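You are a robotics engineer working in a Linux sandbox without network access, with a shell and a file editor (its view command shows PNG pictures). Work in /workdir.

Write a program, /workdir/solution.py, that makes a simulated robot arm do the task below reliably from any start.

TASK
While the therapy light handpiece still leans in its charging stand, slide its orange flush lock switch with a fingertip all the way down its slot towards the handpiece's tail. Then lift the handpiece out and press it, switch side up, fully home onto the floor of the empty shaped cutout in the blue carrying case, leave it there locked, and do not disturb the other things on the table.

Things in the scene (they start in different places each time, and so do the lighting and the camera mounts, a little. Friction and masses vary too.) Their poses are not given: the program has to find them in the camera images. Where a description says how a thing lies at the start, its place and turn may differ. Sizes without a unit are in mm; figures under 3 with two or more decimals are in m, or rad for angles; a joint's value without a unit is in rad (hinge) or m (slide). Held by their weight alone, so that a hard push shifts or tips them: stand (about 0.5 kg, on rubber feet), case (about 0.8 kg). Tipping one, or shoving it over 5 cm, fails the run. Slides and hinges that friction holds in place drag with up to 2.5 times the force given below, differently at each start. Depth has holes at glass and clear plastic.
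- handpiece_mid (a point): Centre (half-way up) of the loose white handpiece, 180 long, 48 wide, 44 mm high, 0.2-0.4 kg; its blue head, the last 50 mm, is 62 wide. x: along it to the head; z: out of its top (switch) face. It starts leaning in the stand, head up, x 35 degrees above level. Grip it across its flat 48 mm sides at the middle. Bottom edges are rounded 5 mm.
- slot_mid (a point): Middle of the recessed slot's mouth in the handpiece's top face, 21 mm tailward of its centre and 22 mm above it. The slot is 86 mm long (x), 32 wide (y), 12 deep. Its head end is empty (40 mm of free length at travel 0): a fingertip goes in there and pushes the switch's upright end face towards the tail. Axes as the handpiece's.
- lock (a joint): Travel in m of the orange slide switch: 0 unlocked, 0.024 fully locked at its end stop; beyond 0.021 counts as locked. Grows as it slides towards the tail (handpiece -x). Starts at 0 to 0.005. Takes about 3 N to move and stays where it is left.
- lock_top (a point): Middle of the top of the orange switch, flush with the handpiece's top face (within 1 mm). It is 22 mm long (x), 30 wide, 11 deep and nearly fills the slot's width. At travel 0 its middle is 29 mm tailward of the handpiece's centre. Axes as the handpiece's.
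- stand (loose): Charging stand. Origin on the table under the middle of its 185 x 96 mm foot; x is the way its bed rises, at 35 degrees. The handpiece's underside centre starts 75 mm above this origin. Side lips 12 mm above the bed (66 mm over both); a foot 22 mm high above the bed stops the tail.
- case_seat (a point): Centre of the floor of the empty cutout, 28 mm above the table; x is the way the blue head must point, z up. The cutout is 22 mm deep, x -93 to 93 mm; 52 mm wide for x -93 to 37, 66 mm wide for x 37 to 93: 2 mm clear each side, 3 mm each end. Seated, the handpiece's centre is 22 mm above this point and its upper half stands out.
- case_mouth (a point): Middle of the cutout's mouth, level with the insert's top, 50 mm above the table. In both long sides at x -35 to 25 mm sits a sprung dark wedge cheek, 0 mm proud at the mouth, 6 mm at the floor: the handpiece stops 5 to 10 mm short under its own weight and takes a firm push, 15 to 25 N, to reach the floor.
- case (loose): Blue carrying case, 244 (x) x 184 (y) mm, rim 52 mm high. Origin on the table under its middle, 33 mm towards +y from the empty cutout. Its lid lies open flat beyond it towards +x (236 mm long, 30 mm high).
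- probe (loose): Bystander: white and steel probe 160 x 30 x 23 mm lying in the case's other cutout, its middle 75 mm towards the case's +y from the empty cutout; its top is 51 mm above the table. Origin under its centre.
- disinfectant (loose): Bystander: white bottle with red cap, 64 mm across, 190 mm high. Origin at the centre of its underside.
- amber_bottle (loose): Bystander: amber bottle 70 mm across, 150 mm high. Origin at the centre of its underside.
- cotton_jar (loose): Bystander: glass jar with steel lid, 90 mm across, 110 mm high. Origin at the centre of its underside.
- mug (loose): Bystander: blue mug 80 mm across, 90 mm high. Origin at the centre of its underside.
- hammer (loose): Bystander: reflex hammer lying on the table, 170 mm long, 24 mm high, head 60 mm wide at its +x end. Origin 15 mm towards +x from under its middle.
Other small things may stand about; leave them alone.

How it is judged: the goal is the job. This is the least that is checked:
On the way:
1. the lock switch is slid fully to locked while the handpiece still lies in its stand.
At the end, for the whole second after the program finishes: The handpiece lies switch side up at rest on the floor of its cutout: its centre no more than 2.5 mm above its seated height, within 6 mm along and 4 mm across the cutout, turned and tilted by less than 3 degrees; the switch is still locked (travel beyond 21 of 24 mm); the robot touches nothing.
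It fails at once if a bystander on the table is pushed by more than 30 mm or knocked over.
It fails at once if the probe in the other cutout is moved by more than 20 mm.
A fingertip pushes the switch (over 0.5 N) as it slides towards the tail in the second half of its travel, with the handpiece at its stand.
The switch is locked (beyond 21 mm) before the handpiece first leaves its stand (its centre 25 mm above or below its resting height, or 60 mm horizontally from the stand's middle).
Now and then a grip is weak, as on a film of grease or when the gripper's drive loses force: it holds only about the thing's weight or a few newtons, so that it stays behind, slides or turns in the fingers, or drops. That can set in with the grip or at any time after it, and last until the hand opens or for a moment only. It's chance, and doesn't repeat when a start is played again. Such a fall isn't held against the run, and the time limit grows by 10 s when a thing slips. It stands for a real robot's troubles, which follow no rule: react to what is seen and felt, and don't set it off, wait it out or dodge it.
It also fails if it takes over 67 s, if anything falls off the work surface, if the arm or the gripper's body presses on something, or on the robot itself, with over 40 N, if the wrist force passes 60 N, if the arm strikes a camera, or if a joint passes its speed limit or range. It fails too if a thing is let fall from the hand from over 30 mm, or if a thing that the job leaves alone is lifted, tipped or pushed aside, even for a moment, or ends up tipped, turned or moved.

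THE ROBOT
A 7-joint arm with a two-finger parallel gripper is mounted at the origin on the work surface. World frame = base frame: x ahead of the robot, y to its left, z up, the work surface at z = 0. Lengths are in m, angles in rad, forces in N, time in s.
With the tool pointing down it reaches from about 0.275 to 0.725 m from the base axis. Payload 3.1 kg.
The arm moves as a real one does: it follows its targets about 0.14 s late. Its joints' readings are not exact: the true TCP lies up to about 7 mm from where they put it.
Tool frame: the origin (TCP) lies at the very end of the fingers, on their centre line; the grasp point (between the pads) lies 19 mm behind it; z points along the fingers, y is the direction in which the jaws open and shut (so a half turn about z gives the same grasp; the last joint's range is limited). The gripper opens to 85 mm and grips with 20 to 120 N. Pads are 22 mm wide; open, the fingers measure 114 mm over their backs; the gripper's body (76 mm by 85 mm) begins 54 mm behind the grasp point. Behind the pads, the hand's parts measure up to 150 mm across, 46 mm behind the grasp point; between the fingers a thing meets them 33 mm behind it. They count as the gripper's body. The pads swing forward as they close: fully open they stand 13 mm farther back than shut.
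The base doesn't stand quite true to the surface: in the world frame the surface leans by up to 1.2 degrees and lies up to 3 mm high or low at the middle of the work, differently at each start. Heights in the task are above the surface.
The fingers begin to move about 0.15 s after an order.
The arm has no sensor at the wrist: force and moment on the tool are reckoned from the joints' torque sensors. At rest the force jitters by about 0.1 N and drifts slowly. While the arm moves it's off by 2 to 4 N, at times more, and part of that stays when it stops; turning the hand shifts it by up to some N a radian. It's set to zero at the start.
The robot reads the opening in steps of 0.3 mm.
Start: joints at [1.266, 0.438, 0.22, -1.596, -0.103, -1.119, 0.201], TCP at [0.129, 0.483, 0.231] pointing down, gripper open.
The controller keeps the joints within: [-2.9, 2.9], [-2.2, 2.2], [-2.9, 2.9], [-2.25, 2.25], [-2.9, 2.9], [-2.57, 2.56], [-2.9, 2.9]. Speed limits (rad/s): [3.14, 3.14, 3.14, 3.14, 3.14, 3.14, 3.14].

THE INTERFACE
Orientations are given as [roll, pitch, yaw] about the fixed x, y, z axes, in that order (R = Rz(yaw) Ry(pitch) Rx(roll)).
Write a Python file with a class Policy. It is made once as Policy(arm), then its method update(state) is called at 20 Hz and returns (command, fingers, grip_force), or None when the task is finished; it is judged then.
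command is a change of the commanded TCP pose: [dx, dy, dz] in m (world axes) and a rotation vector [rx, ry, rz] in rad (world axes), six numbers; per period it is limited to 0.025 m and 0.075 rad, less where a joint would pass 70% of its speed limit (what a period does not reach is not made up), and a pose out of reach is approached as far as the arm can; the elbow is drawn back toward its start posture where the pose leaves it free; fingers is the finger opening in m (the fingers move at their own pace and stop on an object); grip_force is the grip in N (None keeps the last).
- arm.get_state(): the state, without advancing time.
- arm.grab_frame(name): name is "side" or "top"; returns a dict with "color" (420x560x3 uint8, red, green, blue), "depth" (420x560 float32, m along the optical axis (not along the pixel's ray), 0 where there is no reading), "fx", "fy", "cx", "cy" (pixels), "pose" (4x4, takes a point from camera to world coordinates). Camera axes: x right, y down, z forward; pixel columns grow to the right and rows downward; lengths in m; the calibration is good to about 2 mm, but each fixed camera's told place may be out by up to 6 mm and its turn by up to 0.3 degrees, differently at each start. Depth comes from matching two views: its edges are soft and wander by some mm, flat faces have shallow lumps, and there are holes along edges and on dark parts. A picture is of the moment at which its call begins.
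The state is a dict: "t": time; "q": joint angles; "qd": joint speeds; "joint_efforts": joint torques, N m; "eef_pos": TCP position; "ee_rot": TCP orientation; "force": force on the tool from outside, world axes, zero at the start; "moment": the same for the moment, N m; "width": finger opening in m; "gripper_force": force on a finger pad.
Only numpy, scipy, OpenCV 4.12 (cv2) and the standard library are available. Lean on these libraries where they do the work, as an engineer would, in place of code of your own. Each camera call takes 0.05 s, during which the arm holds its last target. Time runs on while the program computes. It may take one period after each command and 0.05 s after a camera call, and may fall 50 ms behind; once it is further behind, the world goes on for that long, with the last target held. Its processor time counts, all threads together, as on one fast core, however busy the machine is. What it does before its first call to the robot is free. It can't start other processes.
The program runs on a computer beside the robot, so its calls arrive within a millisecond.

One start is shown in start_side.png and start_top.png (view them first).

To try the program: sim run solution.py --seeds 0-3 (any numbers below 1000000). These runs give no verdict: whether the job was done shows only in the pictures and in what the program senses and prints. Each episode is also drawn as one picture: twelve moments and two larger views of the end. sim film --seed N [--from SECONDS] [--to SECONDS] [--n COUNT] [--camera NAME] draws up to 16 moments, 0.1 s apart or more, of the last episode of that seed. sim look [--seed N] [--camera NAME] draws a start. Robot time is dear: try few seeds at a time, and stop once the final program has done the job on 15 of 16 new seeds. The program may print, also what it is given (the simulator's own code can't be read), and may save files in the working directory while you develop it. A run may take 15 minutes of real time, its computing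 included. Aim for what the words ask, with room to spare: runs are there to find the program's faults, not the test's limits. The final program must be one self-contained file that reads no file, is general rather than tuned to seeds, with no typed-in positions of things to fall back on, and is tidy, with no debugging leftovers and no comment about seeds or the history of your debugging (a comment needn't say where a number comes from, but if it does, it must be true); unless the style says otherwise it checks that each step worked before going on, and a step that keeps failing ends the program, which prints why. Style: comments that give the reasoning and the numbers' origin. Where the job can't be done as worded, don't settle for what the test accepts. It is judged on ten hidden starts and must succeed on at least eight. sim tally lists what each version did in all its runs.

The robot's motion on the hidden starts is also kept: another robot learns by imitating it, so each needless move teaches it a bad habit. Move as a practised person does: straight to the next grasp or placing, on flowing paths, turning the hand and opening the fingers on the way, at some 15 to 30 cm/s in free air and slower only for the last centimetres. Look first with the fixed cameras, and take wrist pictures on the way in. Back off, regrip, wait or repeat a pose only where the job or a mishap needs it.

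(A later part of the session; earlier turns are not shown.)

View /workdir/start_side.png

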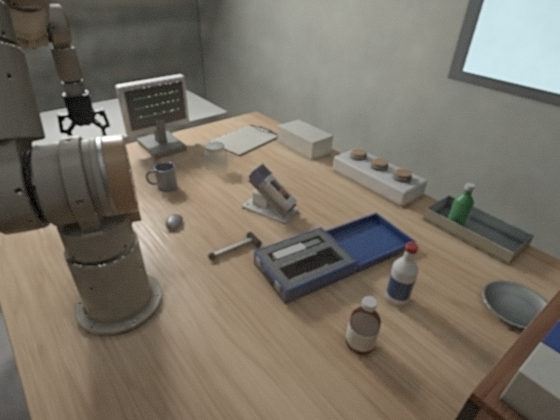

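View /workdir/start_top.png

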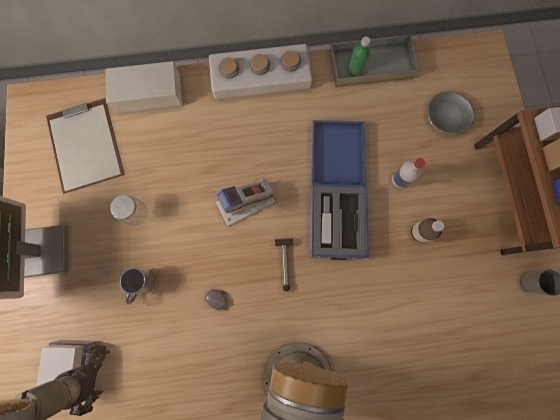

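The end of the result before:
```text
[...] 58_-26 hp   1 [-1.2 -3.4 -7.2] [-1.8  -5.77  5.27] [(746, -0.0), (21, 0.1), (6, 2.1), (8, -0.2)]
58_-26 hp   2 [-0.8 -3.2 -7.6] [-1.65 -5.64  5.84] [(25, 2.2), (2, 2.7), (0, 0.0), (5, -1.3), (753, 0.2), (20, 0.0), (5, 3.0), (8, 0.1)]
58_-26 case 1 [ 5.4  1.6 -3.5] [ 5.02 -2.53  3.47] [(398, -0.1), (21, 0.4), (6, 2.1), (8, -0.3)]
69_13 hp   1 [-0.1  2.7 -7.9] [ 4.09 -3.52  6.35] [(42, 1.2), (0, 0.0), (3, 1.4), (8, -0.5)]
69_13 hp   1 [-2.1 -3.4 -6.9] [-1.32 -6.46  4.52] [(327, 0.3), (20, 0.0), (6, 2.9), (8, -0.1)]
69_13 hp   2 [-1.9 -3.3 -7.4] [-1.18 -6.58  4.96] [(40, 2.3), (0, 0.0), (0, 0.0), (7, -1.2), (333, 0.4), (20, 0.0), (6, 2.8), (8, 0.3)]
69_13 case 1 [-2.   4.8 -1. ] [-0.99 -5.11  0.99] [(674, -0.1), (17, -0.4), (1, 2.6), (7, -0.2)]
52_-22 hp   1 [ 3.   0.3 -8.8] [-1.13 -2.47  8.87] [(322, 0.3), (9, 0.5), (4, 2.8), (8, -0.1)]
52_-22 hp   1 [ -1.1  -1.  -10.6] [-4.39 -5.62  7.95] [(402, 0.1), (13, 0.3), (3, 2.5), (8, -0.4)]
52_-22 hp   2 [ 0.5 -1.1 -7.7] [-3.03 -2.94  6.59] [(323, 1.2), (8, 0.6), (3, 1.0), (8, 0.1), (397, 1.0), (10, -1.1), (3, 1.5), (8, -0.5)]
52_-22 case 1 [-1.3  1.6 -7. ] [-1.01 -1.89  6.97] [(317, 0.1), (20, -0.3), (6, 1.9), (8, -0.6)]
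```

```bash
cd /workdir; cat > solution.py <<'E'
"""Lock the therapy handpiece in its stand, then press it home in its case.

The cameras' told places (6 mm, 0.3 deg) and the arm's readings (7 mm) are too
coarse for a cutout with 2 mm of clearance, so all fine alignment is relative:
the wrist is measured against the slot, and the held handpiece against the
cutout, in the same camera, whose error then cancels. Contacts end on force.

Poses are 4x4 matrices. A "scene" pose is where the cameras put a thing; adding
the measured hand-to-camera offset gives the arm's target. Sizes come from the
task description unless a comment says otherwise.
"""
from collections import deque

import cv2
import numpy as np
from numpy.linalg import inv, norm
from scipy.ndimage import convolve1d
from scipy.spatial.transform import Rotation

cv2.setNumThreads(1)  # every thread's processor time is charged

MM = 1e-3
DEG = np.pi / 180
UP = np.array([0.0, 0.0, 1.0])
CAMERAS = ("top", "side")
TRIES = 4                 # of each step, before giving up

# Arm. The two lengths are from a kinematic fit to the reported joints and TCP.
PERIOD = 0.05
LAG = 0.14
SHOULDER = np.array([0.0, 0.0, 0.366])
HAND_LENGTH = 0.360       # wrist centre to TCP
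FULL_REACH = 0.785        # shoulder to wrist; the arm was seen to stall at 0.781
EASY_REACH = 0.735        # from about 0.75 the elbow was seen to swing out fast
FAST, NEAR, SLOW = 0.28, 0.10, 0.03  # m/s: free air, beside things, entering them
TURN_RATE = 1.0           # rad/s; with the base's swing, below the 2.2 rad/s joint cap

# Hand.
GRIP = 70.0               # N per pad: carries the press even at a friction of 0.3
OPEN = 72 * MM            # 12 mm clear of each side of the 48 mm body
RELEASE = 62 * MM         # enough to let go while staying narrow among the bottles
PAD_HALF = 11 * MM
PRESS = 32.0              # N: over the cheeks' 25 N, well under the wrist's 60 N

# Things.
LEAN = 35 * DEG
HALF_HEIGHT = 22 * MM     # of the handpiece; also the depth of the cutout
SLOT_FLOOR = 10 * MM      # above the handpiece's centre
SWITCH_FACE = -18 * MM    # x of the face that the finger pushes, at travel 0
TRAVEL = 24 * MM
LOCKED = 21 * MM


class Failure(Exception):
    """A step that cannot be made to work; it ends the program."""


# ------------------------------------------------------------------ geometry

def pose(R, p):
    T = np.eye(4)
    T[:3, :3], T[:3, 3] = R, p
    return T


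def shift(x=0.0, y=0.0, z=0.0):
    return pose(np.eye(3), (x, y, z))


def turn(x=0.0, y=0.0, z=0.0):
    return pose(Rotation.from_rotvec([x, y, z]).as_matrix(), 0)


def apply(T, points):
    return points @ T[:3, :3].T + T[:3, 3]


def unit(v):
    return v / np.maximum(norm(v, axis=-1, keepdims=True), 1e-12)


def frame(x, z, p):
    """The pose at p with the given z axis and its x axis as near x as can be."""
    z = unit(z)
    y = unit(np.cross(z, x))
    return pose(np.column_stack([np.cross(y, z), y, z]), p)


def difference(A, B):
    """Translation and rotation vector, in world axes, that take A to B."""
    return np.r_[B[:3, 3] - A[:3, 3], Rotation.from_matrix(B[:3, :3] @ A[:3, :3].T).as_rotvec()]


def moved(A, step):
    return pose(turn(*step[3:])[:3, :3] @ A[:3, :3], A[:3, 3] + step[:3])


def raised(T, height):
    return shift(z=height) @ T


def hand_at(thing, x, z, pitch=0.0, roll=0.0):
    """TCP at (x, 0, z) of a thing, pointing into its top, the jaws across it."""
    return thing @ shift(x, 0, z) @ turn(x=roll) @ turn(y=pitch) @ turn(x=np.pi)


def stretch(tcp):
    """Distance from shoulder to wrist that this TCP pose takes."""
    return norm(tcp[:3, 3] - HAND_LENGTH * tcp[:3, 2] - SHOULDER)


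def strain(tcp):
    """Cost of over-stretching: 1 mm past the easy reach weighs as 1 degree of lean."""
    return (max(stretch(tcp) - EASY_REACH, 0) / MM) ** 2


def timeline(start, legs, blend):
    """One pose per period along legs of (pose, speed).

    The legs are run at constant speed and then averaged over `blend` periods,
    which rounds the corners and ramps the speed without stopping in between.
    """
    knots, times, last = [np.zeros(6)], [0.0], start
    for goal, speed in legs:
        whole = difference(last, goal)
        count = 1 + int(norm(whole[:3]) / 0.03)
        step = whole / count
        for _ in range(count):
            new = moved(last, step)
            # The elbow's angle changes ever faster near full stretch: hold it to 0.8 rad/s.
            bend = [2 * np.arccos(min(stretch(T) / FULL_REACH, 1)) for T in (last, new)]
            times.append(times[-1] + max(norm(step[:3]) / speed, norm(step[3:]) / TURN_RATE,
                                         abs(bend[1] - bend[0]) / 0.8, 1e-4))
            knots.append(difference(start, new))
            last = new
    ticks = np.arange(1 - blend // 2, times[-1] / PERIOD + blend // 2 + 1) * PERIOD
    path = np.column_stack([np.interp(ticks, times, k) for k in np.transpose(knots)])
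    window = np.hanning(blend + 2)[1:-1]
    return (moved(start, s) for s in convolve1d(path, window / window.sum(), axis=0, mode="nearest"))


# -------------------------------------------------------------- shape models
# An edge is (start, end, inward direction, the two faces' normals, tint), in mm.
# It counts when just one of its faces looks at the camera. The tint is the RGB
# weighting that rises across it going inward: at 3 mm per pixel neighbouring
# edges lie 2 to 3 pixels apart, and only this polarity tells them apart.

DARK, BLUE, ANY = (0, -0.7, -1.0), (-1.0, 0, 1.0), (0, 0, 0)


def rectangle(x0, x1, y0, y1):
    return [(x0, y0), (x1, y0), (x1, y1), (x0, y1)]


def marking(corners, z, tint):
    """Edges of a flat anticlockwise outline, or of one line with its inside to the left."""
    c = np.array([(x, y, z) for x, y in corners], float)
    sides = zip(c, np.roll(c, -1, 0)) if len(c) > 2 else [c]
    return [(a, b, unit(np.cross(UP, b - a)), UP, -UP, tint) for a, b in sides]


def box_edges(box, tint):
    box = np.reshape(box, (3, 2)).astype(float)
    mid, half = box.mean(1), np.diag(np.ptp(box, axis=1) / 2)
    return [(mid + u + v - half[i], mid + u + v + half[i], -unit(u + v), u, v, tint)
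            for i in range(3) for u in (half[i - 1], -half[i - 1]) for v in (half[i - 2], -half[i - 2])]


class Edges:
    """Edges cut into pieces of about 10 mm, each with three sample points."""

    def __init__(self, edges):
        pieces, traits = [], []
        for a, b, *rest in edges:
            count = max(1, int(norm(b - a) / 10))
            t = (np.arange(count)[:, None] + [0.25, 0.5, 0.75]) / count
            pieces.append((a + t[..., None] * (b - a)) * MM)
            traits += [rest] * count
        self.pieces = np.concatenate(pieces)
        self.inward, self.face1, self.face2, self.tint = np.array(traits, float).transpose(1, 0, 2)

    def visible(self, eye):
        sight = eye - self.pieces[:, 1]
        return (self.face1 * sight).sum(1) * (self.face2 * sight).sum(1) < 0


class Solid(Edges):
    """Boxes (x0, x1, y0, y1, z0, z1 in mm) less hollows, with their edges."""

    def __init__(self, boxes, hollows, edges):
        super().__init__(edges)
        self.boxes, self.hollows = (np.reshape(b, (-1, 3, 2)) * MM for b in (boxes, hollows))

    def distance(self, points):
        """Signed distance to the surface."""
        def to(boxes):
            q = abs(points[:, None] - boxes.mean(2)) - np.ptp(boxes, axis=2) / 2
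            return (norm(np.maximum(q, 0), axis=2) + np.minimum(q.max(2), 0)).min(1)
        return np.maximum(to(self.boxes), -to(self.hollows))

    def visible(self, eye):
        # Slab test on each line of sight, begun 28 mm along it so that an edge
        # in a shallow hollow is not hidden by the box that the hollow is cut in.
        ray = unit(eye - self.pieces[:, 1]) + 1e-9
        start = self.pieces[:, 1] + 28 * MM * ray
        t = (self.boxes - start[:, None, :, None]) / ray[:, None, :, None]
        hidden = (np.maximum(t.min(3).max(2), 0) < t.max(3).min(2)).any(1)
        return super().visible(eye) & ~hidden


def handpiece_model():
    body, head = (-90, 40, -24, 24, -22, 22), (40, 90, -31, 31, -22, 22)
    # The pictures show a dark slot floor between white walls: the dark patch
    # ends at the mouth on the near side and at the foot of the wall on the far side.
    mouth = marking(rectangle(-64, 22, -16, 16), 22, DARK)
    foot = marking(rectangle(-18, 22, -16, 16), 10, DARK)[:3]
    slot = ([(a, b, n, UP, n, DARK) for a, b, n, *_ in mouth]
            + [(a, b, n, UP, -n, DARK) for a, b, n, *_ in foot])
    # The rounded bottom edges and the neck give no clean outline.
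    outline = [e for e in box_edges(head, BLUE) + box_edges(body, ANY)
               if max(e[0][2], e[1][2]) > 0 and not e[0][0] == e[1][0] == 40]
    neck = marking([(40, 24), (40, -24)], 22, BLUE)
    return Solid([(-90, 90) + body[2:], head], [(-18, 22, -16, 16, 10, 60)], slot + outline + neck)


def case_model():
    """The case about its case_seat point."""
    cutout = [(-93, -26), (37, -26), (37, -33), (93, -33), (93, 33), (37, 33), (37, 26), (-93, 26)]
    return Solid([(-122, 122, -59, 125, -28, 22)], [(-93, 93, -26, 26, 0, 60), (37, 93, -33, 33, 0, 60)],
                 marking(cutout, 22, DARK) + marking(rectangle(-122, 122, -59, 125), 24, ANY))


HANDPIECE, CASE = handpiece_model(), case_model()

# The wrist, measured in the camera pictures (mm): a grey tube on the tool's axis
# that ends in the gripper's wider black coupling, this far behind the TCP.
TUBE_RADIUS, COUPLING_RADIUS, COUPLING_END = 29.0, 33.5, 175.0


def wrist_edges(eye):
    """Outline of the wrist as seen from `eye` (tool frame), and the coupling's rim."""
    facing = np.arctan2(eye[1], eye[0])

    def at(angle, radius, behind):
        return np.array([radius * np.cos(facing + angle), radius * np.sin(facing + angle), -behind])

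    parts = [(TUBE_RADIUS, 190, 280, ANY), (COUPLING_RADIUS, 135, 170, DARK)]
    sides = [(at(a, r, near), at(a, r, far), -at(a, 1, 0), UP, -UP, tint)
             for r, near, far, tint in parts for a in (-np.pi / 2, np.pi / 2)]
    rim = [(at(a, TUBE_RADIUS, COUPLING_END), at(a + 0.25, TUBE_RADIUS, COUPLING_END), UP, UP, -UP, DARK)
           for a in np.arange(-1, 1, 0.25)]
    return Edges(sides + rim)


# ---------------------------------------------------------------- perception

class View:
    """The mean of a camera's frames; `fix` corrects the camera's told place."""

    def __init__(self, frames, fix=(0, 0, 0)):
        first = frames[0]
        self.focal = np.array([first["fx"], first["fy"]])
        self.centre = np.array([first["cx"], first["cy"]])
        self.pose = shift(*fix) @ first["pose"]
        self.eye = self.pose[:3, 3]
        self.color = sum(f["color"].astype(np.float32) for f in frames) / len(frames)
        readings = sum((f["depth"] > 0).astype(np.float32) for f in frames)
        self.depth = sum(f["depth"] for f in frames) / np.maximum(readings, 1)

    def project(self, points):
        local = (points - self.eye) @ self.pose[:3, :3]
        return local[..., :2] / local[..., 2:] * self.focal + self.centre, local[..., 2]

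    def cloud(self, about=None, radius=None, step=1):
        """World points and their colours, of the whole picture or a window of it."""
        (u0, v0), (v1, u1) = (0, 0), self.depth.shape
        if about is not None:
            uv, d = self.project(about)
            u0, v0 = np.maximum(uv - self.focal * radius / d, 0).astype(int)
            u1, v1 = np.maximum(uv + self.focal * radius / d, 0).astype(int)
        v, u = np.nonzero(self.depth[v0:v1:step, u0:u1:step])
        v, u = v * step + v0, u * step + u0
        rays = np.column_stack([(np.column_stack([u, v]) - self.centre) / self.focal, np.ones(len(u))])
        return apply(self.pose, rays * self.depth[v, u, None]), self.color[v, u]

    @staticmethod
    def sample(image, uv, how=cv2.INTER_CUBIC):
        grid = uv.reshape(len(uv), -1, 2).astype(np.float32)
        values = cv2.remap(image, grid, None, how, borderMode=cv2.BORDER_REPLICATE)
        return values.reshape(uv.shape[:-1] + image.shape[2:])

    def color_at(self, points):
        return self.sample(self.color, self.project(points)[0])

    def beyond(self, points):
        """How far behind each point the seen surface lies (negative: hidden; NaN: a hole)."""
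        uv, d = self.project(points)
        seen = self.sample(self.depth, uv, cv2.INTER_NEAREST)
        return np.where(seen > 0, seen - d, np.nan)

    def hides(self, points):
        return self.beyond(points) < -20 * MM  # well past the depth's soft edges


NO_MATCHES = (np.zeros((0, 3)), np.zeros((0, 3)), np.zeros(0), np.zeros(0))


def edge_matches(view, model, T, reach):
    """Match edges to the colour picture within `reach` pixels.

    Returns points, directions, how far each point should move along its
    direction, and weights (1 mm of noise, with a Cauchy fall-off for outliers).
    """
    # Edges with no polarity are only trusted in the last, narrow searches.
    use = model.visible(apply(inv(T), view.eye)) & (model.tint.any(1) | (reach < 2))
    if not reach or not use.any():
        return NO_MATCHES
    pieces, tint = apply(T, model.pieces[use]), model.tint[use]
    mid, uv = pieces[:, 1], view.project(pieces)[0]
    across = unit(uv[:, 2] - uv[:, 0])[:, ::-1] * [1, -1]
    inward = view.project(mid + model.inward[use] @ T[:3, :3].T * MM)[0] - uv[:, 1]
    across *= np.copysign(1, (across * inward).sum(1))[:, None]

    # Colour change over one pixel, every quarter pixel across the edge.
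    s = np.arange(-reach - 0.75, reach + 0.76, 0.25)
    profile = view.sample(view.color, uv[:, :, None] + s[:, None] * across[:, None, None]).mean(1)
    change, s = profile[:, 4:] - profile[:, :-4], s[2:-2]
    g = np.where(tint.any(1)[:, None], (change * tint[:, None]).sum(2), norm(change, axis=2))
    peaks = g[:, 1:-1] * (g[:, 1:-1] >= g[:, :-2]) * (g[:, 1:-1] > g[:, 2:])
    score = peaks * np.exp(-(s[1:-1] / reach) ** 2)
    best = score.argmax(1) + 1
    a, b, c = (g[np.arange(len(g)), best + i] for i in (-1, 0, 1))
    pixels = s[best] + 0.125 * (c - a) / np.maximum(2 * b - a - c, 1e-6)

    normal = unit(np.cross(pieces[:, 2] - pieces[:, 0], mid - view.eye))
    pixels_per_mm = ((view.project(mid + normal * MM)[0] - uv[:, 1]) * across).sum(1)
    miss = pixels / pixels_per_mm
    weight = np.minimum(b / 25, 1) / (1 + (miss / reach) ** 2) / MM ** 2
    ok = (score.max(1) > 5) & ~view.hides(mid)  # pixel noise is about 2 levels
    return mid[ok], normal[ok], miss[ok] * MM, weight[ok]


def depth_matches(view, distance, T, points, gate, noise):
    """Like edge_matches, for depth points within `gate` of a surface that faces the camera."""
    local = apply(inv(T), points)
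    miss = distance(local)
    near = abs(miss) < gate
    points, local, miss = points[near], local[near], miss[near]
    normal = np.column_stack([distance(local + e) - miss for e in np.eye(3) * 1e-5]) / 1e-5 @ T[:3, :3].T
    ok = (normal * unit(view.eye - points)).sum(1) > 0.3
    return points[ok], normal[ok], miss[ok], 1 / (1 + (2 * miss[ok] / gate) ** 2) / noise ** 2


# Narrowing searches: (depth gate in mm, edge reach in pixels).
STAGES = ((15, 0), (10, 4), (8, 3), (6, 2), (6, 2), (6, 1.25), (6, 1.25))


def freedoms(slides, spins=()):
    return np.array([np.r_[a, 0, 0, 0] for a in slides] + [np.r_[0, 0, 0, a] for a in spins])


def fit_step(T, matches, free):
    """One damped Gauss-Newton step of the pose along the given freedoms."""
    points, normal, miss, weight = map(np.concatenate, zip(*matches))
    J = np.hstack([normal, np.cross(points - T[:3, 3], normal)]) @ free.T
    damping = free @ np.diag([1 / 0.004 ** 2] * 3 + [1 / 0.04 ** 2] * 3) @ free.T
    return moved(T, np.linalg.solve(J.T @ (J * weight[:, None]) + damping, J.T @ (weight * miss)) @ free)


def fit(model, T, views, free):
    """Refine a pose: the lumpy depth pulls it in, the crisp colour edges finish it."""
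    clouds = [view.cloud(T[:3, 3], 0.19, step=2)[0] for view in views]
    clouds = [p[model.distance(apply(inv(T), p)) < 30 * MM] for p in clouds]
    for gate, reach in STAGES:
        matches = [depth_matches(v, model.distance, T, p, gate * MM, 4 * MM) for v, p in zip(views, clouds)]
        T = fit_step(T, matches + [edge_matches(v, model, T, reach) for v in views], free)
    return T


def fit_wrist(T, views):
    """Where the cameras see the TCP. The fingers are often hidden; the wrist is not."""
    def distance(p):
        return np.hypot(p[:, 0], p[:, 1]) - TUBE_RADIUS * MM

    middle = apply(T, np.array([0, 0, -0.235]))
    clouds = [view.cloud(middle, 0.08)[0] for view in views]
    clouds = [p[abs((p - middle) @ T[:3, 2]) < 0.05] for p in clouds]
    outlines = [wrist_edges(apply(inv(T), view.eye)) for view in views]
    for gate, reach in STAGES[:1] + STAGES:
        # Four times as many points as in fit(), on the same lumps: twice the noise.
        matches = [depth_matches(v, distance, T, p, gate * MM, 8 * MM) for v, p in zip(views, clouds)]
        matches += [edge_matches(v, e, T, reach) for v, e in zip(views, outlines)]
        T = fit_step(T, matches, freedoms(np.eye(3)))
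    return T


def grid(xs, ys, zs):
    """All combinations of the given coordinates (mm), as points in m."""
    return np.stack(np.meshgrid(xs, ys, zs, indexing="ij"), -1).reshape(-1, 3) * MM


def agreement(T, views):
    """Share of the handpiece's unhidden skin that the depth finds where pose T puts it."""
    xs, across = np.arange(-84, 85, 7), (-14, 0, 14)
    flat, sides = grid(xs, (-19, 19), (-22, 22)), grid(xs, (-24, 24), across)
    sides[sides[:, 0] > 40 * MM, 1] *= 31 / 24
    ends = grid((-90, 90), across, across)
    points = apply(T, np.vstack([flat, sides, ends]))
    normal = unit(np.vstack([flat * [0, 0, 1], sides * [0, 1, 0], ends * [1, 0, 0]])) @ T[:3, :3].T
    gap = np.concatenate([v.beyond(points)[(normal * unit(v.eye - points)).sum(1) > 0.3] for v in views])
    return np.sum(abs(gap) < 10 * MM) / max(np.sum(gap > -40 * MM), 30)


def is_blue(color):
    return (color[:, 2] > 1.25 * color[:, 0]) & (color[:, 2] > 1.15 * color[:, 1]) & (color[:, 2] > 25)


def clusters(points, least, thin=1):
    """Indices of groups of points that touch on a 5 mm ground grid, less parts under `thin` cells wide."""
    if len(points) < least:
        return []
    cells = tuple(((points[:, :2] - points[:, :2].min(0)) / (5 * MM)).astype(int).T)
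    mask = np.zeros(np.max(cells, axis=1) + 1, np.uint8)
    mask[cells] = 1
    mask = cv2.morphologyEx(mask, cv2.MORPH_OPEN, np.ones((thin, thin), np.uint8))
    label = cv2.connectedComponents(mask)[1][cells]
    return [np.flatnonzero(label == k) for k in np.flatnonzero(np.bincount(label) >= least) if k]


def find_table(view):
    """The work surface's frame, from a trimmed plane fit ahead of the robot."""
    p = view.cloud(step=3)[0]
    p = p[(abs(p[:, 0] - 0.5) < 0.25) & (abs(p[:, 1]) < 0.42) & (abs(p[:, 2]) < 0.03)]
    A = np.column_stack([p[:, :2], np.ones(len(p))])
    keep = np.ones(len(p), bool)
    for tolerance in (10, 6, 4, 4, 4):
        plane = np.linalg.lstsq(A[keep], p[keep, 2], rcond=None)[0]
        keep = abs(A @ plane - p[:, 2]) < tolerance * MM
    return frame([1, 0, 0], np.array([-plane[0], -plane[1], 1]), [0, 0, plane[2]])


def things_on(table, view):
    """Points (table frame) and colours of what stands within reach, up to the tallest bottle."""
    p, color = view.cloud()
    p = apply(inv(table), p)
    radius = np.hypot(p[:, 0], p[:, 1])
    keep = (radius > 0.2) & (radius < 1.05) & (p[:, 0] > 0) & (p[:, 2] > -0.01) & (p[:, 2] < 0.2)
    return p[keep], color[keep]


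def guess_case(points, blue):
    """case_seat, roughly: a 244 x 184 mm plateau 51 mm high with the blue lid beyond one end."""
    plateau, lid = points[abs(points[:, 2] - 0.051) < 0.008], points[blue]
    options = []
    for group in clusters(plateau, 800, thin=3):
        (x, y), size, angle = cv2.minAreaRect(plateau[group, :2].astype(np.float32))
        if abs(max(size) - 0.244) < 0.03 and abs(min(size) - 0.184) < 0.03:
            for quarter in range(4):
                T = shift(x, y) @ turn(z=(angle + 90 * quarter) * DEG)
                q = apply(inv(T), lid)
                options.append((np.sum((abs(q[:, 0] - 0.24) < 0.11) & (abs(q[:, 1]) < 0.09)), T))
    if not options:
        raise Failure("the case is not to be seen")
    return max(options, key=lambda o: o[0])[1] @ shift(0, -0.033, 0.028)


def guess_leaning(points, blue):
    """The handpiece in its stand, roughly: a ramp that is blue above 125 mm."""
    high = points[:, 2] > 0.068  # clear of the case
    points, blue = points[high], blue[high]
    options = []
    for group in clusters(points, 200):
        p = points[group]
        head, body = p[blue[group] & (p[:, 2] > 0.125)], p[p[:, 2] < 0.125]
        if min(len(head), len(body)) > 30:
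            dx, dy, _ = head.mean(0) - body.mean(0)
            T = (shift(*head.mean(0)[:2], 0.075) @ turn(z=np.arctan2(dy, dx)) @ shift(-0.035)
                 @ turn(y=-LEAN) @ shift(z=HALF_HEIGHT))
            options.append((np.sum(abs(HANDPIECE.distance(apply(inv(T), p))) < 8 * MM), T))
    if not options:
        raise Failure("the handpiece is not to be seen in its stand")
    return max(options, key=lambda o: o[0])[1]


def slot_darkness(T, views):
    """Brightness of the slot over that of the white top face: low if T has the right side up."""
    slot = apply(T, grid(np.arange(-55, 15, 5), (-6, 0, 6), [22]))
    white = apply(T, grid((-82, -74, 31), (-12, 0, 12), [22]))
    ratios = [1.0]
    for view in views:
        dark, bright = (view.color_at(p)[~view.hides(p), 2] for p in (slot, white))
        if unit(view.eye - T[:3, 3]) @ T[:3, 2] > 0.35 and len(dark) > 10 and len(bright) > 2:
            ratios.append(np.percentile(dark, 30) / max(np.median(bright), 1))
    return min(ratios)


def switch_travel(T, views):
    """The switch's travel as seen, or None if no camera has a clear sight of it."""
    xs = np.arange(-72, -12, 0.5)
    points = apply(T, grid(xs, (-8, -4, 0, 4, 8), [22]))
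    readings = []
    for view in views:
        color = view.color_at(points).reshape(len(xs), -1, 3).mean(1)
        hidden = view.hides(points).reshape(len(xs), -1).any(1)
        orange = color[:, 0] - color[:, 1]
        rise, at = orange[12:] - orange[:-12], xs[6:-6]  # over 6 mm, two pixels
        # The switch's upright ends are orange too, so use the end that faces away.
        from_head = apply(inv(T), view.eye)[0] > -50 * MM
        rise, travel = (rise, -40 - at) if from_head else (-rise, -18 - at)
        best = np.argmax(rise * (abs(travel - 12) < 16))
        if rise[best] > 10 and not hidden[best:best + 13].any():
            readings.append(travel[best] * MM)
    return np.mean(readings) if readings else None


class Scene:
    """What the first look found, and the means to look again."""

    def __init__(self, arm):
        self.arm = arm
        self.first = top, side = [View([arm.grab_frame(name) for _ in range(2)]) for name in CAMERAS]
        tables = [find_table(view) for view in self.first]
        points, color = things_on(tables[0], top)
        blue = is_blue(color)

        # Both things rest on the table, which leaves each x, y and a turn. They
        # are fitted in each camera apart, so that its own error there is known.
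        flat = [freedoms(T[:3, :2].T, [T[:3, 2]]) for T in tables]
        seats = [fit(CASE, tables[0] @ guess_case(points, blue), [top], flat[0])]
        seats.append(fit(CASE, tables[1] @ inv(tables[0]) @ seats[0], [side], flat[1]))
        leans = [fit(HANDPIECE, tables[0] @ guess_leaning(points, blue), [top], flat[0])]
        leans.append(fit(HANDPIECE, seats[1] @ inv(seats[0]) @ leans[0], [side], flat[1]))
        if agreement(leans[0], [top]) < 0.6:
            raise Failure("what leans in the stand does not match the handpiece")

        self.table, self.seat, self.leaning = (moved(a, difference(a, b) / 2) for a, b in (tables, seats, leans))
        self.disparity = [(a[:3, 3], (b - a)[:3, 3]) for a, b in (seats, leans)]
        points = apply(self.table, points[points[:, 2] > 0.02])
        self.obstacles = points[HANDPIECE.distance(apply(inv(self.leaning), points)) > 15 * MM]

    def look(self, name, near):
        """A new view, shifted so that both cameras agree at the case or the stand, whichever is nearer."""
        gap = min(self.disparity, key=lambda d: norm(d[0] - near[:3, 3]))[1]
        return View([self.arm.grab_frame(name)], gap / 2 if name == "top" else -gap / 2)

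    def look_both(self, near):
        return [self.look(name, near) for name in CAMERAS]

    def route(self, start, goal, radius, margin):
        """Fast legs to goal, raised to keep `margin` above what stands within `radius` of the line."""
        whole = difference(start, goal)
        p = self.obstacles - start[:3, 3]
        along = np.clip(p[:, :2] @ whole[:2] / max(whole[:2] @ whole[:2], 1e-6), 0, 1)
        p -= along[:, None] * whole[:3]
        hit = (norm(p[:, :2], axis=1) < radius) & (p[:, 2] + margin > 0)
        hops = [moved(start, u * whole) for u in np.percentile(along[hit], (5, 95))] if hit.sum() > 10 else []
        for hop in hops:
            hop[2, 3] = max(hop[2, 3], self.obstacles[hit, 2].max() + margin)
        return [(T, FAST) for T in hops + [goal]]

    def find_loose(self, near):
        """The handpiece after a mishap: in the stand still, or the one new thing on the table."""
        views, free = self.look_both(near), np.eye(6)
        if agreement(self.leaning, views) > 0.4:
            T = fit(HANDPIECE, self.leaning, views, freedoms(np.eye(3), [UP, self.leaning[:3, 1]]))
            if agreement(T, views) > 0.85 and slot_darkness(T, views) < 0.65:
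                return T
        points, colors = [], []
        for view, before in zip(views, self.first):
            p, color = things_on(self.table, view)
            high = p[:, 2] > 0.02
            p, color = apply(self.table, p[high][:32000]), color[high][:32000]  # cv2.remap's limit
            new = before.beyond(p + before.eye - view.eye) > 15 * MM
            new |= HANDPIECE.distance(apply(inv(self.leaning @ shift(z=0.02)), p)) < 0
            points.append(p[new])
            colors.append(color[new])
        points, colors = np.vstack(points), np.vstack(colors)
        options = []
        for group in sorted(clusters(points, 150, thin=2), key=len)[-1:]:
            p, color = points[group], colors[group]
            axis = np.linalg.svd(p - p.mean(0), full_matrices=False)[2][0]
            along = (p - p.mean(0)) @ axis
            middle = p.mean(0) + axis * np.percentile(along, (2, 98)).mean() - 15 * MM * UP
            blueness = (color[:, 2] - color[:, 0]) / (color.sum(1) + 1)
            axis = axis * np.sign(along @ blueness)
            level = frame(axis, UP - axis * axis[2], middle)
            for roll in (0, 90, -90):
                T = level @ turn(x=roll * DEG)
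                T = fit(HANDPIECE, fit(HANDPIECE, T, views, free), views, free)
                if agreement(T, views) > 0.7:
                    options.append((slot_darkness(T, views), T))
                    if options[-1][0] < 0.5:
                        break
        darkness, T = min(options, key=lambda o: o[0], default=(1, None))
        return T if darkness < 0.65 else None


# ------------------------------------------------------------------- the job

class Policy:
    """The steps are generators that yield the arm's next TCP target, one per period."""

    def __init__(self, arm):
        self.arm = arm
        self.steps = self.job()
        self.scene = None
        self.state = self.tcp = self.target = self.fingers = None
        self.sent = deque(maxlen=12)   # (time, target): the last 0.6 s
        self.forces = deque(maxlen=4)  # the last 0.2 s, for taring
        self.touching = False
        self.offset = np.eye(4)        # scene pose -> arm pose

    def update(self, state):
        self.sense(state)
        self.forces.append(state["force"])
        if self.target is None:
            self.target, self.fingers = self.tcp, state["width"]
        shortfall = self.shortfall()
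        try:
            target = next(self.steps)
        except StopIteration:
            return None
        except Failure as reason:
            print(f"Stopped: {reason}.")
            return None
        command = difference(self.target, target) + shortfall
        self.target = target
        self.sent.append((self.arm.get_state()["t"], target))
        return command, self.fingers, GRIP

    def sense(self, state):
        self.state = state
        self.tcp = pose(Rotation.from_euler("xyz", state["ee_rot"]).as_matrix(), state["eef_pos"])

    def shortfall(self):
        """Make up motion that the controller dropped: commands are only increments.

        The arm should be where it was sent LAG ago. A miss larger than its usual
        wander is fed back gently; not in contact, where that would build up force.
        """
        if self.touching or len(self.sent) < self.sent.maxlen:
            return np.zeros(6)
        times = [t for t, _ in self.sent]
        misses = np.array([difference(self.tcp, T) for _, T in self.sent])
        miss = np.array([np.interp(self.state["t"] - LAG - PERIOD / 2, times, m) for m in misses.T])
        pace = norm(misses[-1, :3] - misses[-6, :3])
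        wander = np.repeat([1 * MM + 0.08 * pace, 0.003 + 0.4 * pace], 3)
        return 0.12 * (miss - np.clip(miss, -wander, wander))

    # ---- motion and touch

    def move(self, legs, until=lambda: False, blend=9):
        """Flow through the legs; returns True if `until` cut the move short."""
        for target in timeline(self.target, legs, blend):
            if until():
                return True
            yield target
        return False

    def hold(self, seconds, until=lambda: False):
        end = self.state["t"] + seconds
        while self.state["t"] < end and not until():
            yield self.target

    def force_gauge(self):
        """The force from now on: the reading's offset changes by some N with every move."""
        zero = np.mean(self.forces, axis=0)
        return lambda: self.state["force"] - zero

    def holding(self):
        return 40 * MM < self.state["width"] < 65 * MM  # the body is 48 wide, the head 62

    def align_hand(self, near):
        """Measure the hand-to-camera offset here; it changes with the arm's posture."""
        views, places = [], []
        for name in CAMERAS:
            self.sense(self.arm.get_state())
            views.append(self.scene.look(name, near))
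            places.append(self.tcp[:3, 3])
        for view, place in zip(views, places):
            view.pose[:3, 3] += places[-1] - place  # the arm glides on between the pictures
        seen = fit_wrist(inv(self.offset) @ self.tcp, views)
        self.offset = shift(*(self.tcp - seen)[:3, 3])

    # ---- the steps

    def job(self):
        self.scene = Scene(self.arm)
        handpiece = self.scene.leaning
        yield from self.lock(handpiece, from_afar=True)
        for _ in range(TRIES):
            in_hand = yield from self.grasp(handpiece)
            if in_hand is not None and (yield from self.carry(in_hand)) and (yield from self.insert(in_hand)):
                if (yield from self.finish()):
                    print("Done: the handpiece is locked and seated in its cutout.")
                    return
            print("The handpiece did not stay in the grip; looking for it.")
            handpiece = yield from self.recover()
            if self.in_cutout(handpiece) and (yield from self.finish()):
                return
        raise Failure(f"the handpiece slipped {TRIES} times")

    def lock(self, handpiece, from_afar=False):
        """Put the shut fingertips into the slot's empty end and push the switch to its stop."""
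        stop = SWITCH_FACE - TRAVEL + PAD_HALF
        # Square to the top face is best. Where that over-stretches the arm, lean;
        # sideways by preference, as the tips are thinner than they are wide.
        pitch, roll = DEG * np.array(min(
            ((p, r) for p in range(0, 13, 3) for r in range(-16, 17, 4)),
            key=lambda a: a[0] ** 2 + (0.6 * a[1]) ** 2
            + strain(hand_at(handpiece, stop, HALF_HEIGHT, a[0] * DEG, a[1] * DEG))))
        # The tips' lowest corner stays 3 mm off the floor, so only the switch is felt.
        deep = SLOT_FLOOR + 3 * MM + PAD_HALF * np.sin(pitch) + 7 * MM * abs(np.sin(roll))
        clear = deep + 14 * MM
        entry = 1 * MM  # the middle of the slot's free length
        along, out = handpiece[:3, 0], handpiece[:3, 2]

        def tip(x, z):
            return self.offset @ hand_at(handpiece, x, z, pitch, roll)

        def tip_x():
            return (self.tcp - tip(0, deep))[:3, 3] @ along

        self.fingers = 0.0
        legs = self.scene.route(self.target, tip(entry, 0.11), 0.09, 0.04) if from_afar else []
        for _ in range(TRIES):
            yield from self.move(legs + [(tip(entry, clear + 15 * MM), FAST / 2)])
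            self.align_hand(handpiece)
            felt = self.force_gauge()
            missed = yield from self.move([(tip(entry, clear), NEAR / 2), (tip(entry, deep), SLOW)],
                                          until=lambda: felt() @ out > 7, blend=5)
            if not missed:
                # The switch drags with 3 to 7.5 N, and the reading is off by about as much.
                # So learn the drag on the way, and take a rise over it for the end stop.
                drag = []

                def at_stop():
                    push = felt() @ along
                    if tip_x() > stop + 5 * MM:
                        drag.append(push)
                        return push > 15 or felt() @ out > 12
                    return push > np.median(drag[-6:]) + 4

                self.touching = True
                yield from self.move([(tip(stop + 4 * MM, deep), 0.04), (tip(stop - 8 * MM, deep), 0.012)],
                                     until=at_stop, blend=5)
                self.touching = False
                if abs(tip_x() - stop) < 5 * MM:
                    yield from self.move([(tip(stop + 6 * MM, deep + 2 * MM), NEAR), (tip(stop + 16 * MM, clear), NEAR)], blend=5)
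                    return
            print("The fingertips missed the switch; trying again.")
            legs = [(shift(*(25 * MM * out)) @ self.tcp, NEAR)]
        raise Failure("the switch would not slide to its stop")

    def grasp(self, handpiece):
        """Grip the flat sides at the middle; returns the handpiece's pose in the hand, or None."""
        seated = self.scene.seat @ shift(z=HALF_HEIGHT)
        # Leaning the hand towards the head shortens the reach at the stand and
        # lengthens it at the case; share it out only if the stand needs it.
        pitch = DEG * min(range(0, 23, 2), key=lambda a: (a / 2) ** 2 + sum(
            strain(raised(hand_at(T, 0, 0, a * DEG), 0.04)) for T in (handpiece, seated)))
        # Half the handpiece sinks into the cutout, so the pads must end above its centre.
        height = 1 * MM + PAD_HALF * np.sin(pitch)

        for _ in range(TRIES):
            grip = self.offset @ hand_at(handpiece, 0, height, pitch)
            self.fingers = OPEN
            yield from self.move([(shift(*(32 * MM * handpiece[:3, 2])) @ grip, NEAR)], blend=5)
            yield from self.hold(1.0, until=lambda: self.state["width"] > 45 * MM)
            yield from self.move([(grip, NEAR)], blend=7)
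            self.fingers = 0.0
            yield self.target
            travel = switch_travel(handpiece, self.scene.look_both(handpiece))  # while the fingers close
            if travel is None or travel > LOCKED:
                break
            print(f"The switch shows only {travel / MM:.0f} mm of travel; pushing it again.")
            yield from self.let_go(45 * MM)
            yield from self.lock(handpiece)
        else:
            raise Failure("the switch does not stay locked")

        yield from self.hold(1.0, until=lambda: self.state["gripper_force"] > GRIP / 2)
        if not self.holding():
            return None
        # The jaws centre and square the handpiece; only x, z and pitch stay as met.
        x, _, z = (inv(self.offset @ handpiece) @ self.tcp)[:3, 3]
        return inv(hand_at(np.eye(4), x, z, pitch))

    def placing(self, in_hand, height):
        """The TCP target that holds the handpiece's underside `height` above the cutout's floor."""
        return self.offset @ self.scene.seat @ shift(z=HALF_HEIGHT + height) @ inv(in_hand)

    def carry(self, in_hand):
        """Lift out and swing over the cutout; returns whether the handpiece came along."""
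        # Straight up leaves the stand's bed, lips and foot at once; 80 mm up, the
        # levelled handpiece clears the top of the bed.
        lifted = raised(self.target, 0.08)
        legs = [(raised(self.target, 0.02), NEAR), (lifted, FAST)]
        legs += self.scene.route(lifted, self.placing(in_hand, 0.10), 0.10, 0.045)
        legs.append((self.placing(in_hand, 0.05), FAST / 2))
        return not (yield from self.move(legs, until=lambda: not self.holding()))

    def see_in_hand(self, in_hand):
        """The handpiece's pose in the hand as the side camera sees it, or None.

        The arm hides the case from the top camera. The result takes in the arm's
        error here as well as any slip: between flat pads that is a slide or a pitch.
        """
        self.sense(self.arm.get_state())
        views = [self.scene.look("side", self.scene.seat)]
        hand = inv(self.offset) @ self.tcp
        expected = hand @ in_hand
        T = fit(HANDPIECE, expected, views, freedoms(np.eye(3)))
        free = freedoms(np.eye(3), [hand[:3, 1]])
        pitched = fit(HANDPIECE, T, views, free)
        if norm(difference(T, pitched)[3:]) > 2 * DEG:  # less is the fit's own scatter
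            T = pitched
        if agreement(T, views) < 0.85:
            starts = [expected @ turn(y=a * DEG) @ shift(x * MM, 0, z * MM)
                      for a in range(-48, 49, 8) for x in range(-30, 61, 15) for z in (0, -10)]
            starts.sort(key=lambda S: -agreement(S, views))
            T = max([T] + [fit(HANDPIECE, S, views, free) for S in starts[:3]], key=lambda S: agreement(S, views))
        return inv(hand) @ T if agreement(T, views) > 0.7 else None

    def insert(self, in_hand):
        """Lower the handpiece into the cutout and press it home; returns whether it went in."""
        up = self.scene.seat[:3, 2]
        for _ in range(TRIES):
            seen = self.see_in_hand(in_hand)
            in_hand = in_hand if seen is None else seen
            home = self.placing(in_hand, 0)

            def height():
                return (self.tcp - home)[:3, 3] @ up

            felt = self.force_gauge()
            # The cheeks begin to bear 10 mm above the floor; a push before that is the rim.
            yield from self.move([(self.placing(in_hand, 32 * MM), 0.07), (self.placing(in_hand, 10 * MM), SLOW)],
                                 until=lambda: felt() @ up > 8 or not self.holding(), blend=5)
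            yield from self.press(felt, until=lambda: not self.holding() or height() < -6 * MM
                                  or (height() > 15 * MM and felt() @ up > 14))
            if height() < 13 * MM:
                return True
            if not self.holding():
                return False
            print("The handpiece caught on the cutout's rim; lining it up again.")
            yield from self.move([(raised(self.tcp, 20 * MM), NEAR)])
        raise Failure("the handpiece would not enter the cutout")

    def press(self, felt, until):
        """Press down until PRESS has been held for 0.15 s, giving way to sideways force."""
        up = self.scene.seat[:3, 2]
        self.touching, firm = True, 0
        for _ in range(int(4 / PERIOD)):
            push = felt() @ up
            firm = firm + 1 if push > PRESS - 2 else 0
            if firm >= 3 or until():
                break
            sideways = felt() - push * up
            give = unit(sideways) * min(max(norm(sideways) - 3, 0) * 1 * MM, 0.01)  # 3 N: the reading's error
            sink = np.clip((PRESS + 2 - push) * 0.8 * MM, -0.005, 0.02)
            yield shift(*((give - sink * up) * PERIOD)) @ self.target
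        self.touching = False

    def let_go(self, distance):
        """Open the fingers and draw them back along their own axis."""
        self.fingers = max(RELEASE, self.state["width"] + 10 * MM)
        start = self.tcp
        yield from self.move([(start, NEAR)], blend=3)
        yield from self.hold(0.8, until=lambda: self.state["width"] > self.fingers - 8 * MM)
        yield from self.move([(start @ shift(z=-distance), FAST * 0.7)], blend=7)

    def in_cutout(self, handpiece):
        local = inv(self.scene.seat) @ handpiece
        x, y, z = local[:3, 3] - HALF_HEIGHT * UP
        return abs(x) < 7 * MM and abs(y) < 5 * MM and z < 15 * MM and min(np.diag(local)) > np.cos(10 * DEG)

    def finish(self):
        """Let go and check the seat; press with the fingertips if a weak grip left it proud."""
        seat = self.scene.seat
        yield from self.let_go(0.06)
        for _ in range(TRIES):
            views = [self.scene.look("side", seat)]
            seat = self.scene.seat = fit(CASE, seat, views, freedoms(seat[:3, :2].T, [seat[:3, 2]]))
            # The cutout's walls fix all else, which makes the height sharp from one camera.
            seated = seat @ shift(z=HALF_HEIGHT)
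            T = fit(HANDPIECE, raised(seated, 3 * MM), views, freedoms([seat[:3, 0], seat[:3, 2]], [seat[:3, 1]]))
            if agreement(T, views) < 0.6 or not self.in_cutout(T):
                return False
            proud = (inv(seated) @ T)[2, 3]
            if proud < 2.5 * MM:
                return True
            print(f"The handpiece stands {proud / MM:.0f} mm proud; pressing it down.")
            # On the slot's floor, between the cheeks and 26 mm clear of the locked switch.
            spot = self.offset @ hand_at(seated, -5 * MM, SLOT_FLOOR + proud)
            self.fingers = 0.0
            yield from self.move([(raised(spot, 35 * MM), NEAR)])
            yield from self.hold(1.0, until=lambda: self.state["width"] < 5 * MM)
            felt = self.force_gauge()
            yield from self.move([(raised(spot, 4 * MM), NEAR / 2)], until=lambda: felt()[2] > 8)
            yield from self.press(felt, until=lambda: False)
            yield from self.move([(raised(self.tcp, 0.06), FAST / 2)])
        raise Failure("the handpiece will not stay on the cutout's floor")

    def recover(self):
        """Find the handpiece after a slip and bring the open hand above it."""
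        raise Failure("todo")
E
cat > dev_tail.py <<'E'

import pickle as _pk
_Base=Policy
class _Arm:
    def __init__(s,arm): s.a=arm; s.pics=[]
    def get_state(s): return s.a.get_state()
    def grab_frame(s,n):
        st=s.a.get_state(); f=s.a.grab_frame(n); s.pics.append((n,f,st)); return f
def _d(T): return np.r_[T[:3,3]*1000,np.degrees(Rotation.from_matrix(T[:3,:3]).as_euler('xyz'))].round(1).tolist()
_sw=switch_travel
def switch_travel(T,views):
    print('travel',[_sw(T,[v]) for v in views]); return _sw(T,views)
class Policy(_Base):
    def __init__(s,arm): super().__init__(_Arm(arm)); s.log=[]
    def stack(s):
        g=s.steps; o=[]
        while g is not None and getattr(g,'gi_frame',None): o.append(g.gi_code.co_name); g=g.gi_yieldfrom
        return '/'.join(o[1:])
    def align_hand(s,*a): super().align_hand(*a); print('t %.1f offset'%s.state['t'],_d(s.offset)[:3])
    def see_in_hand(s,h):
        r=super().see_in_hand(h); print('t %.1f inhand'%s.state['t'],_d(h),None if r is None else _d(inv(h)@r)); return r
    def in_cutout(s,T): print('in_cutout',_d(inv(s.scene.seat@shift(z=.022))@T),'case moved',_d(inv(s.seat0)@s.scene.seat)); return super().in_cutout(T)
    def fault(s,r): return r
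    def update(s,st):
        try: r=super().update(st)
        except Exception:
            import traceback; print(traceback.format_exc()); r=None
        if s.scene is None:
            _pk.dump(s.arm.pics,open('/workdir/data/noscene.pkl','wb')); return r
        if not s.log: s.seat0=s.scene.seat
        s.log.append((st,s.target,s.stack(),s.offset,s.fingers))
        if r is None:
            n='%d_%d'%tuple(np.round(s.scene.leaning[:2,3]*100)); print('log',n,_d(s.scene.leaning),_d(s.seat0))
            _pk.dump((s.log,s.arm.pics,s.scene.leaning,s.seat0),open('/workdir/data/run_%s.pkl'%n,'wb'))
            return None
        return s.fault(r)
E
cat > lg.py <<'E'
import sys,pickle
from solution import *
np.set_printoptions(suppress=True,linewidth=200,precision=1,floatmode='fixed',sign=' ')
log,pics,h,c=pickle.load(open(f'data/run_{sys.argv[1]}.pkl','rb'))
a,b,k=map(float,sys.argv[2:5])
for st,T,ph,off,f in log[::int(k)]:
    if a<=st['t']<=b:
        F=inv(off@(h if ph[:4] in('lock','gras') else c@shift(z=.022)))
        print('%.2f'%st['t'],ph[:18].ljust(18),apply(F,T[:3,3])*1e3,apply(F,st['eef_pos'])*1e3,F[:3,:3]@st['force'],'%.1f %.0f'%(st['width']*1e3,st['gripper_force']))
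E
cat solution.py dev_tail.py > dev.py; sim run dev.py --seeds 0-1
```

```text
seed 0: ran (15.01 s, 0.06 s of it while the program computed)
  peaks (forces smoothed over 0.04 s; joint_speed as a share of its limit): {'wrist_N': 37.72, 'joint_speed': 0.48}
  printed:
    t 3.4 offset [-4.3, 2.4, 0.1]
    travel [None, None]
    t 10.8 inhand [-1.2, -0.0, 0.9, -180.0, 0.0, 0.0] [2.1, 0.5, 3.6, 0.0, -2.7, 0.0]
    in_cutout [-3.0, 0.0, 2.3, -0.0, 0.5, -0.0] case moved [-0.0, -3.7, 0.0, 0.0, 0.0, 0.8]
    Done: the handpiece is locked and seated in its cutout.
    log 55_13 [546.2, 131.8, 98.4, 0.2, -35.8, 88.8] [540.0, -160.2, 29.3, 0.8, 0.1, 5.7]
seed 1: ran (17.72 s, 0.07 s of it while the program computed)
  peaks (forces smoothed over 0.04 s; joint_speed as a share of its limit): {'wrist_N': 36.58, 'joint_speed': 0.67}
  printed:
    t 5.5 offset [3.8, 0.3, -0.3]
    travel [None, None]
    t 13.4 inhand [1.6, -0.0, 4.4, 180.0, 18.0, 0.0] [9.2, 3.2, 2.4, 0.0, -1.5, -0.0]
    The handpiece did not stay in the grip; looking for it.
    Stopped: todo.
    log 58_-26 [580.6, -261.0, 89.2, 1.1, -35.6, 118.3] [571.8, 199.1, 24.8, 0.0, 1.1, -2.2]
seed 0 drawn, picture: /workdir/pics/film_16_0.png
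seed 1 drawn, picture: /workdir/pics/film_16_1.png
2 run
```

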